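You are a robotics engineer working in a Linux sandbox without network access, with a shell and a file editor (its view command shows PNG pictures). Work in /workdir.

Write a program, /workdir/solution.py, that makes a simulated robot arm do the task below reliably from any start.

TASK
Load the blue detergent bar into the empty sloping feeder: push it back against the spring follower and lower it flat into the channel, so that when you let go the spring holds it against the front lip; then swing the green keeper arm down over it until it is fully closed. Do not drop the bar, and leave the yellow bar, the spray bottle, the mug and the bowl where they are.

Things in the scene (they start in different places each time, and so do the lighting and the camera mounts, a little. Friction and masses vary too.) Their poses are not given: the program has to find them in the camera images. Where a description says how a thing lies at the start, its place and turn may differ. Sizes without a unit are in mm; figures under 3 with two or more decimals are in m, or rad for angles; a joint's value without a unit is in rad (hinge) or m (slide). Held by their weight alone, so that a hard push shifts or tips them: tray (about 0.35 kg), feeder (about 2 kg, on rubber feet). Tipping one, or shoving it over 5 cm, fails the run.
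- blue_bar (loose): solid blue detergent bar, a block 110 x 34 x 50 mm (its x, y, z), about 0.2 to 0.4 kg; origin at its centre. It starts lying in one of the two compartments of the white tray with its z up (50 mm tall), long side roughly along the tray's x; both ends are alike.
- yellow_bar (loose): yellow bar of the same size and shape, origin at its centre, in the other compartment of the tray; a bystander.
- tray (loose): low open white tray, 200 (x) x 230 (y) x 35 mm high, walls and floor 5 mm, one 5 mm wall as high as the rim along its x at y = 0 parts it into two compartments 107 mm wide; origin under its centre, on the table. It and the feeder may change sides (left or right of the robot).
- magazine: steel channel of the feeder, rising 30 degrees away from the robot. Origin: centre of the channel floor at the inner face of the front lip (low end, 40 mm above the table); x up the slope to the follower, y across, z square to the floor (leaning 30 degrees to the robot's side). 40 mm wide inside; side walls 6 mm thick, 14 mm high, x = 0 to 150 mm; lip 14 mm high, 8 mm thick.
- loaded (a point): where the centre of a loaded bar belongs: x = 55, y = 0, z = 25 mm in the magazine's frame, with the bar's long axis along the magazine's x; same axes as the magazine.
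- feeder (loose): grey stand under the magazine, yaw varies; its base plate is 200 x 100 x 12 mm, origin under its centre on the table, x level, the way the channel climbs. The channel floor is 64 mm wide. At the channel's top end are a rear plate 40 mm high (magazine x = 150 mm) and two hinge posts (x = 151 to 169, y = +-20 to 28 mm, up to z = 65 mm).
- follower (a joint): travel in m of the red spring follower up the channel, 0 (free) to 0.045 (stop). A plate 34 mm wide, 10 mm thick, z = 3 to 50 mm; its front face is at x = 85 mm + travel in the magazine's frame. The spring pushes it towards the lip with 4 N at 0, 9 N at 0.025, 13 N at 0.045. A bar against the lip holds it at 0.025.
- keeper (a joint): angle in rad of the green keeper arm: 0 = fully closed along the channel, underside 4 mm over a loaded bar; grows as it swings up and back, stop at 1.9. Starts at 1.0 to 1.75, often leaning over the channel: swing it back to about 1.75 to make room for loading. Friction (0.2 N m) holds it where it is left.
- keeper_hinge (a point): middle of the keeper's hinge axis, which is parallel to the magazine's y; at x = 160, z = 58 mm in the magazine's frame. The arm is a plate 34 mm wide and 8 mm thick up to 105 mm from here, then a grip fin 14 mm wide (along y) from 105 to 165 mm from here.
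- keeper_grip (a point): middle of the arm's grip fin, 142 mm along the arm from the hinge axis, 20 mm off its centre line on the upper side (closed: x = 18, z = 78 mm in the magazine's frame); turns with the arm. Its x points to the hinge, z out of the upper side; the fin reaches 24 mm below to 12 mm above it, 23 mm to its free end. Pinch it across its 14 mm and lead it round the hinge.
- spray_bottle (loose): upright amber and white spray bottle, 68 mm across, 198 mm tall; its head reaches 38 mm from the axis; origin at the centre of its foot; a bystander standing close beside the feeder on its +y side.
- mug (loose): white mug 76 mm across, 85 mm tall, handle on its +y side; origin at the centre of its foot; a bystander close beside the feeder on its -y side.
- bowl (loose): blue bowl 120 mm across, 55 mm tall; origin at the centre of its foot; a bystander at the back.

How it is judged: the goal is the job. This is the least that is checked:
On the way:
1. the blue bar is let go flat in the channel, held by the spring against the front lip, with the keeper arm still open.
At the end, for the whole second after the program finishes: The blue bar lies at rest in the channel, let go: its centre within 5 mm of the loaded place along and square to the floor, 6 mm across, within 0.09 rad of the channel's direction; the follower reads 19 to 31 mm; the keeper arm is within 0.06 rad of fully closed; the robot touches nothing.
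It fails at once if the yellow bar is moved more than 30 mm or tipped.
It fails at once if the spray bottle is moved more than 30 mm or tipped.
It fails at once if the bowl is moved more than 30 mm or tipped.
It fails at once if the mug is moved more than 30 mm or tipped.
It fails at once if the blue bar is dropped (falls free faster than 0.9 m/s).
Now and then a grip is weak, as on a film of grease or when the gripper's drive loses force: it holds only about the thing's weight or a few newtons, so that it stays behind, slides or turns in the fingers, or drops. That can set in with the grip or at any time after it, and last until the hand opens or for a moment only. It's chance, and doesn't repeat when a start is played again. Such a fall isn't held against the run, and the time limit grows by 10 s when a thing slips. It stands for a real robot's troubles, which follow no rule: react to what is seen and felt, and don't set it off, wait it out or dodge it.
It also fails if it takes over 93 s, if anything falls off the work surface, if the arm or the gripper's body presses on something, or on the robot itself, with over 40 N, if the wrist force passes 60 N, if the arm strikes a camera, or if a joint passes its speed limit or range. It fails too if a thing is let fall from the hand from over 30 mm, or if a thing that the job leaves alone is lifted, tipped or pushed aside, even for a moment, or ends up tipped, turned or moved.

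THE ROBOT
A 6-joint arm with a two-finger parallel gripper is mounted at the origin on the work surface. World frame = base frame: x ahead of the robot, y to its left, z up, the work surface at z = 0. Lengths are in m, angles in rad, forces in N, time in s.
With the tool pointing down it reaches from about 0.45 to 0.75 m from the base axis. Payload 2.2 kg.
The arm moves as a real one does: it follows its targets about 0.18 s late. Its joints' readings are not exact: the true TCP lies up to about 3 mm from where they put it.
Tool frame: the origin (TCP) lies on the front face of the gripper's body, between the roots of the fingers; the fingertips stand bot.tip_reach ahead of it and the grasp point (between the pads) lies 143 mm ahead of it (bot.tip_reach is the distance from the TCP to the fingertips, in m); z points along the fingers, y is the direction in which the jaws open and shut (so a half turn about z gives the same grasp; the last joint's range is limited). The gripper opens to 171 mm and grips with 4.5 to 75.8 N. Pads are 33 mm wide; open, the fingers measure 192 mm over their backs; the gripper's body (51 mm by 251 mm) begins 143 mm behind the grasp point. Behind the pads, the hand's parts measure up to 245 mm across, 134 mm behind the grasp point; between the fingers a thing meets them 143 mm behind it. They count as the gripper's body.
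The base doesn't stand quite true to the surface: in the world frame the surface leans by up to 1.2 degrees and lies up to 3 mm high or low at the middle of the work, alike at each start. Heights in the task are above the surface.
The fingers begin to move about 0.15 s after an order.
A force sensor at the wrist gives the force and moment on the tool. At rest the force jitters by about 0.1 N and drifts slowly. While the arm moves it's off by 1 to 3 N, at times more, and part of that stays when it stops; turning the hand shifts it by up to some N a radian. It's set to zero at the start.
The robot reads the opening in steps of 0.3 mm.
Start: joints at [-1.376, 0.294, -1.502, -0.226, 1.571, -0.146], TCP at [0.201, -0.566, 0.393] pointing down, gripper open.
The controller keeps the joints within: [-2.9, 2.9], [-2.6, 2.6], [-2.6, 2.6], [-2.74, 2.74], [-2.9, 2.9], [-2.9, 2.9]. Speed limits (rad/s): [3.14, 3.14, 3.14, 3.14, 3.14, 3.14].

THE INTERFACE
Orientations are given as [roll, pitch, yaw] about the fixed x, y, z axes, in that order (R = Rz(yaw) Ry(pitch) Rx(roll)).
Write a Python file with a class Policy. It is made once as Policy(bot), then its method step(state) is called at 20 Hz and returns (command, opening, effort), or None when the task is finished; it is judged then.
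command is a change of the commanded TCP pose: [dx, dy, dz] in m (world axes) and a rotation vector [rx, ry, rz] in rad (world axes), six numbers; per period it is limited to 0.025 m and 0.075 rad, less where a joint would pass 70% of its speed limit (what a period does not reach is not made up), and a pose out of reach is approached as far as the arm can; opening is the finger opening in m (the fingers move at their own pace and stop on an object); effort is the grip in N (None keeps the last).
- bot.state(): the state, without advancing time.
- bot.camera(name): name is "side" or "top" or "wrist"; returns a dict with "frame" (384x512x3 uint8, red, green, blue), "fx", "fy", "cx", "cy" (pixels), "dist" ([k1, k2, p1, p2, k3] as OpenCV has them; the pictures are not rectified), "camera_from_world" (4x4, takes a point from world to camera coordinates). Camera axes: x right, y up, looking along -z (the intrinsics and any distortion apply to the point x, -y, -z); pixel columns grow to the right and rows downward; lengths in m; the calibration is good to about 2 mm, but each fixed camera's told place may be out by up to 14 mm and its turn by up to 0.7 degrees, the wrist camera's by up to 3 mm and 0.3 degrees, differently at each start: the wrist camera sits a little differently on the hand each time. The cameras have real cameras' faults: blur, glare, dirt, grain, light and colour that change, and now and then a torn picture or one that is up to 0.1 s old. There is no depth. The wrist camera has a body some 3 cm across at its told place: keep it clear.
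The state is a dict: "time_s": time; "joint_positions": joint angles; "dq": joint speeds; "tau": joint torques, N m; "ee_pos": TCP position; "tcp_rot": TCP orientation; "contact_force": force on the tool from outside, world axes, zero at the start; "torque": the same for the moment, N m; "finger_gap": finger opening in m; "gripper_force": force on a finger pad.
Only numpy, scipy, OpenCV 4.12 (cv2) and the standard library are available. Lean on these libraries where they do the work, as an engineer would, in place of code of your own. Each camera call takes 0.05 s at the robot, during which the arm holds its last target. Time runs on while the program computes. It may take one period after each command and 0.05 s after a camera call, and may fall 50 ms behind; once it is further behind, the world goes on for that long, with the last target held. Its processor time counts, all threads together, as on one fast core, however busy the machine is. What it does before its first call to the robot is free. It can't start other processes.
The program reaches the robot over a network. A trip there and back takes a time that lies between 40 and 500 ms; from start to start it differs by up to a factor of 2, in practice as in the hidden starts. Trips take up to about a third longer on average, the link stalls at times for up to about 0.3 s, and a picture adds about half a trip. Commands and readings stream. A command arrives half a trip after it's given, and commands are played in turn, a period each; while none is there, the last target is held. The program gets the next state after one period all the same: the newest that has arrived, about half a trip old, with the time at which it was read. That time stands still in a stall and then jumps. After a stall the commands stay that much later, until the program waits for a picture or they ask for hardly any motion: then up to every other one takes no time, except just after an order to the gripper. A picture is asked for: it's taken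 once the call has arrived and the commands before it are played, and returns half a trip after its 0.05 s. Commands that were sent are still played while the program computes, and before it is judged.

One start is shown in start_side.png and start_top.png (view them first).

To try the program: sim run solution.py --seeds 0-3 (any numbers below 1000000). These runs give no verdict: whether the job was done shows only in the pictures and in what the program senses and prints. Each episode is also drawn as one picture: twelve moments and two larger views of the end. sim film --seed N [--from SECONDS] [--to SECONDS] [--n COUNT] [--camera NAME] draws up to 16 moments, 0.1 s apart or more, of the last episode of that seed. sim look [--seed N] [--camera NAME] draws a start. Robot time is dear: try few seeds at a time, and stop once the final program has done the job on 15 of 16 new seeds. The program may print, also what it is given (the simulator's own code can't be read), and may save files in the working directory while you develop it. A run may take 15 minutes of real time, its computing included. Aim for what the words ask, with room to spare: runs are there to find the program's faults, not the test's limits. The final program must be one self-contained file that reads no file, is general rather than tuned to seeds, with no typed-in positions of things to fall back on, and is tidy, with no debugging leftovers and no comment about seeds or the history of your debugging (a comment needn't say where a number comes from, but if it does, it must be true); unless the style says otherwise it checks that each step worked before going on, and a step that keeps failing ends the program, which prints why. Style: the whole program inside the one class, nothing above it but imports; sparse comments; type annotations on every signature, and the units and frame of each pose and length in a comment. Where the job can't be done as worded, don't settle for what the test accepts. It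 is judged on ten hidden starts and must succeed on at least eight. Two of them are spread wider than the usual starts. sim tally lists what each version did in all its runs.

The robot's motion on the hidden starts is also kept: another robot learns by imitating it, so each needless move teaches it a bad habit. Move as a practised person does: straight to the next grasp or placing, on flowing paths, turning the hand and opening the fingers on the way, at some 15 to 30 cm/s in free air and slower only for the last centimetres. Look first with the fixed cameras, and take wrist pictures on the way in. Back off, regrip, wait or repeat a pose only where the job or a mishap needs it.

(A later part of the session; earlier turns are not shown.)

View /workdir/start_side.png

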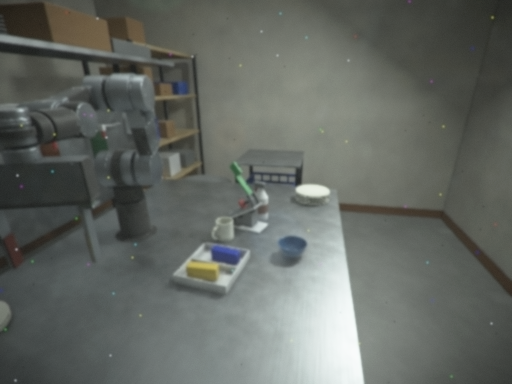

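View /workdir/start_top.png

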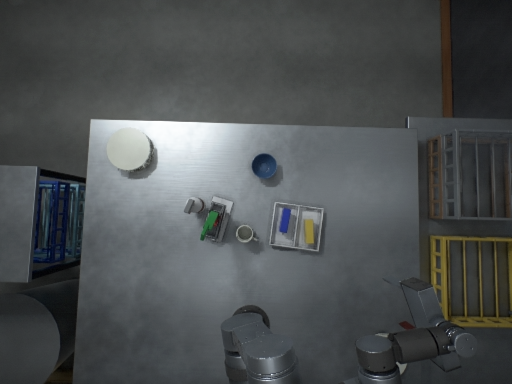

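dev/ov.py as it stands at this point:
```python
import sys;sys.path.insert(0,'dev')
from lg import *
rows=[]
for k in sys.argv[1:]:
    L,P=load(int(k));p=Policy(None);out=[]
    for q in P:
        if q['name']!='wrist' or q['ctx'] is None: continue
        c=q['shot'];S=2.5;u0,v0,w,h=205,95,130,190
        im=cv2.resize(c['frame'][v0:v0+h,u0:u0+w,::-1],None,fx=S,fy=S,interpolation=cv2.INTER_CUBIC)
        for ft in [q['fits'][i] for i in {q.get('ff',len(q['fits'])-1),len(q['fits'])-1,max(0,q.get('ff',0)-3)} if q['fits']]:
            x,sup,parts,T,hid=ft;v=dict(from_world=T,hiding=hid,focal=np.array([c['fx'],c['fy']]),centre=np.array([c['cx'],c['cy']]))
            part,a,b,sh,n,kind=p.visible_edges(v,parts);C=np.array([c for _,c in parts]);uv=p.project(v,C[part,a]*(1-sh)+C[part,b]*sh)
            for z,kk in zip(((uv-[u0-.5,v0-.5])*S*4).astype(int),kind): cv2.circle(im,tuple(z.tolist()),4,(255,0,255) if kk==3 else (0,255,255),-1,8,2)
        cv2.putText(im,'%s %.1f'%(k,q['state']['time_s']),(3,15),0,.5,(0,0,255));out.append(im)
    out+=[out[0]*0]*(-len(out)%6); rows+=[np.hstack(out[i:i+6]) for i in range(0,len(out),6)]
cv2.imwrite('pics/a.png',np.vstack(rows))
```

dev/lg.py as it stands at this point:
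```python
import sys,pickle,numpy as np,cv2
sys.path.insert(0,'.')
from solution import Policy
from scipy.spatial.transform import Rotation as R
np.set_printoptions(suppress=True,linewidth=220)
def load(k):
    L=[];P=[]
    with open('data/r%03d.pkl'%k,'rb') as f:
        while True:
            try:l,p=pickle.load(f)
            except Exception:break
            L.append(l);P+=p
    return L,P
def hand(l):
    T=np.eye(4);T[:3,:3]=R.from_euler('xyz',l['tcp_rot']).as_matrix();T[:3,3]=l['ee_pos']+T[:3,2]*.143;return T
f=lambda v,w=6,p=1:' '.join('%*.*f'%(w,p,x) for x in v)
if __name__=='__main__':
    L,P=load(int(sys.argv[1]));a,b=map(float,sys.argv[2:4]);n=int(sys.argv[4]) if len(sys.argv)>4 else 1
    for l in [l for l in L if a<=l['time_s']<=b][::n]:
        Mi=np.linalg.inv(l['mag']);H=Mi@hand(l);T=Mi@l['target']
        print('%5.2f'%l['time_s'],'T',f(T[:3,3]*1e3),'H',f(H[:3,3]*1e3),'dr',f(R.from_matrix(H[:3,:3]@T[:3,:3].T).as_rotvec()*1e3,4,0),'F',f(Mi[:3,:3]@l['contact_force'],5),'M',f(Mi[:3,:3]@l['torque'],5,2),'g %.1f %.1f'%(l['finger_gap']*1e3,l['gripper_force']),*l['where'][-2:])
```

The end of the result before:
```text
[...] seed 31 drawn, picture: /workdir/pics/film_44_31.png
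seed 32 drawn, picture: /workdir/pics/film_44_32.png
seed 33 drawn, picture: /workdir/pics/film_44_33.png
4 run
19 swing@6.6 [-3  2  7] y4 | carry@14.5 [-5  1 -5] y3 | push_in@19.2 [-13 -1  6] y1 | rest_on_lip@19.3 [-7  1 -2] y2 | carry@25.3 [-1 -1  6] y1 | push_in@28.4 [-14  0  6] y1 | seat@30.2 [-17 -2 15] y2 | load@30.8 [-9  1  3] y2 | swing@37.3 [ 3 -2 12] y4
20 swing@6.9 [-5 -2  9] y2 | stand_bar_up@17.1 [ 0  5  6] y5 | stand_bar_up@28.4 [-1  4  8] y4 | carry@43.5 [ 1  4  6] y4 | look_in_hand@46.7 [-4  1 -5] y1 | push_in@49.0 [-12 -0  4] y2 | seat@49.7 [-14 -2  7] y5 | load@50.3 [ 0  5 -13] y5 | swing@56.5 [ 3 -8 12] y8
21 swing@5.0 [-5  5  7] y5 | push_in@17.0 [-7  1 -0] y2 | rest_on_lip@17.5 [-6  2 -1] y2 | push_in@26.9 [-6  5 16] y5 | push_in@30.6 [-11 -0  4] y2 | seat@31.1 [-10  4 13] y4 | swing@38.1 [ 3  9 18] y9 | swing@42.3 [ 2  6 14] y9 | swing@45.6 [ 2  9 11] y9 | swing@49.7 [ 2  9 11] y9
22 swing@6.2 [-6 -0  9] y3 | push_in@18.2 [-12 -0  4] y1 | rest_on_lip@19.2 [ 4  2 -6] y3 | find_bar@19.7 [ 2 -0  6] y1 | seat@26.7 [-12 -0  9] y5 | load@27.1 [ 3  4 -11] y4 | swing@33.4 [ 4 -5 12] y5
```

```bash
cd /workdir; python3 dev/ov.py 21 19 20; python3 dev/lg.py 21 25.5 32 2 | cut -c1-150; sim film --seed 30 --from 17 --to 34 --n 12 --camera wrist
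```

View /workdir/pics/a.png

View /workdir/pics/film_44_30.png

```text
25.52 T   57.9    1.1   67.6 H   40.2    0.5   70.7 dr   -2   27   -1 F  -7.6  -0.3   0.2 M  0.04  2.46  0.00 g 33.8 25.0 push_in:238 move:487
25.62 T   62.2    1.3   66.3 H   45.2    0.3   69.6 dr   -2   26   -1 F  -6.9   0.5   1.4 M  0.22  2.55  0.00 g 33.8 25.0 push_in:238 move:487
25.73 T   64.8    1.4   64.4 H   49.2    0.3   68.6 dr   -2   28   -2 F  -8.2  -0.1   1.8 M  0.18  2.84  0.01 g 33.8 25.0 push_in:238 move:487
25.82 T   65.6    1.6   61.8 H   53.4    0.2   67.6 dr   -3   29   -2 F  -9.2  -0.1   2.0 M  0.16  3.06  0.01 g 33.8 25.0 push_in:238 move:487
25.92 T   65.5    1.9   58.8 H   56.8    0.1   66.4 dr   -3   29   -2 F  -9.8   0.4   2.8 M  0.18  3.23  0.02 g 33.8 25.0 push_in:238 move:487
26.02 T   65.2    2.1   55.9 H   59.2    0.1   64.6 dr   -4   30   -2 F -10.2  -0.3   2.7 M  0.10  3.33  0.02 g 33.8 25.0 push_in:238 move:487
26.12 T   65.0    2.3   52.9 H   60.7   -0.1   62.1 dr   -4   28   -1 F -10.5   0.3   3.0 M  0.32  3.44  0.03 g 33.8 25.0 push_in:238 move:487
26.23 T   64.9    2.7   49.9 H   61.1   -0.4   59.6 dr   -5   25   -1 F -10.4  -0.2   2.7 M  0.07  3.42 -0.00 g 33.8 25.0 push_in:238 move:487
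26.32 T   64.9    3.0   47.3 H   61.0   -0.1   56.5 dr   -5   21   -1 F -10.0  -1.0   2.5 M -0.00  3.39  0.01 g 33.8 25.0 push_in:238 move:487
26.43 T   64.9    3.2   45.8 H   60.9    0.2   53.4 dr   -5   16   -2 F  -9.9  -0.2   2.0 M  0.05  3.26  0.03 g 33.8 25.0 push_in:238 move:487
26.52 T   64.9    3.4   45.3 H   60.9    0.4   50.6 dr   -5   12   -2 F  -9.3   4.1  11.6 M  1.37  3.87 -0.34 g 33.8 25.0 push_in:238 move:487
26.62 T   64.9    3.5   45.3 H   62.5    0.5   48.7 dr   -6    7   -2 F  -6.9   5.1  14.0 M  1.58  3.37 -0.47 g 33.8 25.0 push_in:248 move:487
26.72 T   64.9    3.4   46.0 H   63.4    0.5   47.5 dr   -6    3   -1 F  -6.0   4.6  14.7 M  1.52  3.07 -0.47 g 33.8 25.0 push_in:248 move:487
26.82 T   65.1    3.1   48.5 H   63.8    0.6   46.9 dr   -7   -1   -1 F  -5.6   4.6  15.6 M  1.52  2.99 -0.50 g 33.8 25.0 push_in:248 move:487
26.93 T   65.3    2.6   52.7 H   63.8    0.6   46.8 dr   -7   -7   -1 F  -6.0   4.5  15.8 M  1.52  3.09 -0.48 g 33.8 25.0 push_in:248 move:487
27.02 T   65.5    2.0   57.6 H   62.5    0.7   47.0 dr   -6  -10   -1 F  -7.9  -2.0   2.5 M -0.57  2.83 -0.00 g 33.8 25.0 push_in:248 move:487
27.12 T   64.3    1.5   62.3 H   59.5    2.6   47.4 dr   -1   -8   -5 F -10.1  -2.3  -4.9 M -0.63  3.17 -0.02 g 33.8 25.0 push_in:248 move:487
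27.23 T   59.3    1.1   66.1 H   59.6    3.4   50.4 dr    2  -14   -5 F -10.0  -0.2  -5.6 M -0.12  3.22  0.02 g 33.8 25.0 push_in:248 move:487
27.32 T   50.1    1.0   69.1 H   59.9    3.3   54.5 dr    3  -22   -4 F  -9.4   0.2  -5.6 M  0.08  3.14  0.00 g 33.8 25.0 push_in:248 move:487
27.43 T   38.8    1.0   71.8 H   58.9    2.5   59.7 dr    2  -30   -3 F  -8.7   0.2  -4.8 M  0.11  3.05 -0.00 g 33.8 25.0 push_in:248 move:487
27.52 T   28.3    1.0   76.0 H   56.4    1.3   64.4 dr    0  -37   -0 F  -6.9   0.2  -4.1 M  0.26  2.76 -0.01 g 33.8 25.0 push_in:248 move:487
27.62 T   20.3    1.0   83.1 H   50.3    0.5   68.1 dr   -1  -36    1 F  -6.7  -0.5  -3.6 M  0.08  2.40 -0.02 g 33.8 25.0 push_in:248 move:487
27.71 T   14.7    1.0   92.5 H   41.8    0.6   71.1 dr   -1  -27    1 F  -5.5  -0.3  -3.7 M  0.03  1.92 -0.02 g 33.8 25.0 push_in:248 move:487
27.82 T   10.9    1.0  100.7 H   32.3    0.3   76.6 dr   -1  -19    2 F  -1.7  -0.1  -2.7 M -0.04  0.85 -0.01 g 33.8 25.0 push_in:248 move:487
27.93 T    9.0    1.0  105.0 H   23.2    1.1   82.9 dr    1   -9    0 F  -1.8  -0.2  -2.6 M  0.10  0.84 -0.04 g 33.8 25.0 push_in:248 move:487
28.02 T    8.5    1.0  106.0 H   17.7    0.5   91.8 dr   -1   -6    1 F  -1.8  -0.4  -2.6 M  0.05  0.85 -0.03 g 33.8 25.0 push_in:248 move:487
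28.12 T    8.5    1.0  106.1 H   14.0   -0.1   99.8 dr   -4   -5    2 F  -1.3   0.0  -1.6 M  0.03  0.84 -0.04 g 33.8 25.0 look_in_hand:655 hold:498
28.23 T    8.5    1.0  106.1 H   11.7   -0.2  104.4 dr   -4   -4    2 F  -1.4  -0.2  -1.3 M  0.05  0.82 -0.03 g 33.8 25.0 look_in_hand:655 hold:498
28.32 T    8.5    1.0  106.1 H    9.9    0.5  105.5 dr   -2   -3    1 F  -1.8   0.1  -1.7 M  0.07  0.83 -0.03 g 33.8 25.0 look_in_hand:655 hold:498
28.43 T    8.7    0.9  105.9 H    8.9    1.0  105.3 dr    0   -2    0 F  -1.2   0.4  -1.8 M  0.07  0.80 -0.02 g 33.8 25.0 push_in:238 move:487
28.72 T    9.5    0.9  104.3 H    8.3    1.1  105.5 dr    1   -0    0 F  -1.7  -0.4  -2.3 M  0.06  0.78 -0.03 g 33.8 25.0 push_in:238 move:487
28.82 T   12.3    0.9   98.9 H    8.3    1.0  105.6 dr    0   -0    1 F  -1.4  -0.3  -2.1 M  0.05  0.78 -0.02 g 33.8 25.0 push_in:238 move:487
28.90 T   17.0    0.9   90.1 H    8.3    0.9  105.5 dr    0    0    2 F  -1.9  -0.3  -2.0 M  0.05  0.85 -0.01 g 33.8 25.0 push_in:238 move:487
29.02 T   22.4    0.9   81.2 H    9.9    0.8  103.1 dr   -1    1    3 F  -1.9  -0.1  -1.2 M  0.06  0.84 -0.02 g 33.8 25.0 push_in:238 move:487
29.12 T   27.6    0.9   75.7 H   12.5    0.9   97.5 dr   -0    5    2 F  -2.0  -0.1  -1.6 M  0.05  0.86 -0.01 g 33.8 25.0 push_in:238 move:487
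29.18 T   32.6    0.9   73.3 H   15.0    0.9   92.7 dr    0   10    2 F  -1.3  -0.1  -1.7 M  0.04  0.80 -0.03 g 33.8 25.0 push_in:238 move:487
29.31 T   37.5    0.9   72.2 H   20.4    1.5   82.5 dr    2   16   -0 F  -1.1  -0.0  -2.3 M  0.03  0.77 -0.02 g 33.8 25.0 push_in:238 move:487
29.42 T   42.4    0.9   71.2 H   24.2    1.9   76.6 dr    4   21   -1 F  -1.9   0.2  -3.0 M  0.05  0.83 -0.02 g 33.8 25.0 push_in:238 move:487
29.52 T   47.3    0.9   70.2 H   29.1    1.3   74.3 dr    2   23   -1 F  -1.7  -0.0  -2.7 M  0.02  0.80  0.01 g 33.8 25.0 push_in:238 move:487
29.61 T   52.2    0.9   69.2 H   34.0    0.9   73.1 dr   -0   24    0 F  -1.7  -0.7  -2.2 M  0.04  0.81 -0.02 g 33.8 25.0 push_in:238 move:487
29.72 T   57.0    1.0   68.2 H   39.5    0.7   72.0 dr   -1   23    0 F  -1.7  -0.1  -2.2 M  0.06  0.83 -0.02 g 33.8 25.0 push_in:238 move:487
29.81 T   61.8    1.1   67.1 H   41.6    0.4   71.0 dr   -2   30   -1 F  -7.0   0.6   1.0 M  0.22  2.33  0.02 g 33.8 25.0 push_in:238 move:487
29.91 T   65.6    1.2   65.7 H   46.1    0.3   69.8 dr   -2   30   -1 F  -7.1   0.5   1.9 M  0.23  2.42  0.02 g 33.8 25.0 push_in:238 move:487
30.01 T   67.6    1.4   63.5 H   50.3    0.2   68.8 dr   -2   32   -1 F  -8.3   0.6   2.1 M  0.21  2.77  0.01 g 33.8 25.0 push_in:238 move:487
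30.10 T   68.0    1.6   60.8 H   54.3    0.1   67.8 dr   -3   33   -2 F  -9.1   0.9   2.4 M  0.23  2.99  0.03 g 33.8 25.0 push_in:238 move:487
30.19 T   67.8    1.9   57.8 H   58.0   -0.0   66.8 dr   -3   33   -2 F  -8.9   0.9   3.1 M  0.21  3.18  0.02 g 33.8 25.0 push_in:238 move:487
30.32 T   67.5    2.1   54.8 H   61.5   -0.2   64.7 dr   -4   32   -2 F  -9.9   0.5   3.1 M  0.15  3.36  0.01 g 33.8 25.0 push_in:238 move:487
30.42 T   67.4    2.4   51.8 H   62.9   -0.4   62.4 dr   -5   30   -1 F -10.1   0.9   3.6 M  0.30  3.46  0.01 g 33.8 25.0 push_in:238 move:487
30.52 T   67.3    2.8   48.9 H   63.4   -0.7   59.8 dr   -6   27   -1 F -10.4   0.2   3.6 M  0.08  3.46  0.02 g 33.8 25.0 push_in:238 move:487
30.62 T   67.2    3.1   46.7 H   63.3   -0.4   56.8 dr   -6   22   -1 F -10.8  -0.7   3.1 M  0.01  3.46  0.02 g 33.8 25.0 push_in:238 move:487
30.72 T   67.2    3.4   45.5 H   63.1   -0.1   53.7 dr   -5   17   -2 F -10.7  -0.1   3.1 M  0.04  3.40  0.03 g 33.8 25.0 push_in:238 move:487
30.82 T   67.2    3.6   45.2 H   62.9    0.2   50.7 dr   -5   14   -2 F -10.7  -0.5   2.9 M  0.01  3.39  0.02 g 33.8 25.0 push_in:238 move:487
30.92 T   67.2    3.7   45.2 H   62.7    0.6   48.2 dr   -5   12   -2 F -10.8  -0.1   2.3 M  0.00  3.38  0.02 g 33.8 25.0 seat:261 move:487
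31.01 T   67.2    3.7   45.6 H   62.7    0.8   46.6 dr   -5   12   -2 F -10.2   2.3   7.1 M  0.59  3.73 -0.08 g 33.8 25.0 seat:1020 seat:265
31.12 T   66.4    3.7   45.6 H   62.9    0.7   46.2 dr   -6   11   -3 F -10.2   4.3  13.0 M  1.37  4.31 -0.38 g 33.8 25.0 seat:266 move:487
31.22 T   63.2    3.7   45.6 H   63.0    0.8   46.0 dr   -7   11   -3 F -10.1   3.7  12.1 M  1.18  4.24 -0.35 g 33.8 25.0 seat:266 move:487
31.32 T   59.4    3.7   45.6 H   63.0    0.8   46.0 dr   -7   11   -2 F  -9.5   2.1  10.1 M  0.71  4.00 -0.27 g 33.8 25.0 seat:266 move:487
31.42 T   57.4    3.7   45.6 H   63.0    0.9   46.2 dr   -7    8   -1 F  -6.2  -2.0   1.4 M -0.41  2.88 -0.15 g 33.8 25.0 seat:266 move:487
31.52 T   57.2    3.7   45.6 H   61.3    1.0   46.3 dr   -6    6    0 F  -5.4  -1.4   1.3 M -0.40  2.59 -0.04 g 33.8 25.0 seat:266 move:487
31.62 T   57.2    3.7   45.6 H   58.7    1.0   46.4 dr   -6    5    0 F  -4.6  -1.8   2.6 M -0.36  2.43 -0.04 g 33.8 25.0 seat:267 hold:498
31.71 T   57.2    3.7   45.6 H   57.3    1.0   46.5 dr   -6    5    0 F  -4.3  -1.6   2.4 M -0.37  2.31 -0.05 g 33.8 25.0 load:188 release:532
31.82 T   57.2    3.7   45.6 H   56.7    1.0   46.5 dr   -6    4    1 F  -4.1  -1.4   2.6 M -0.31  2.27 -0.04 g 33.8 25.0 load:188 release:532
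31.92 T   57.2    3.7   45.6 H   57.3    1.3   46.4 dr   -5    2    1 F  -3.5  -2.9  -0.7 M -0.70  1.39 -0.01 g 34.5 1.3 load:188 release:532
picture: /workdir/pics/part_1_30.png
```

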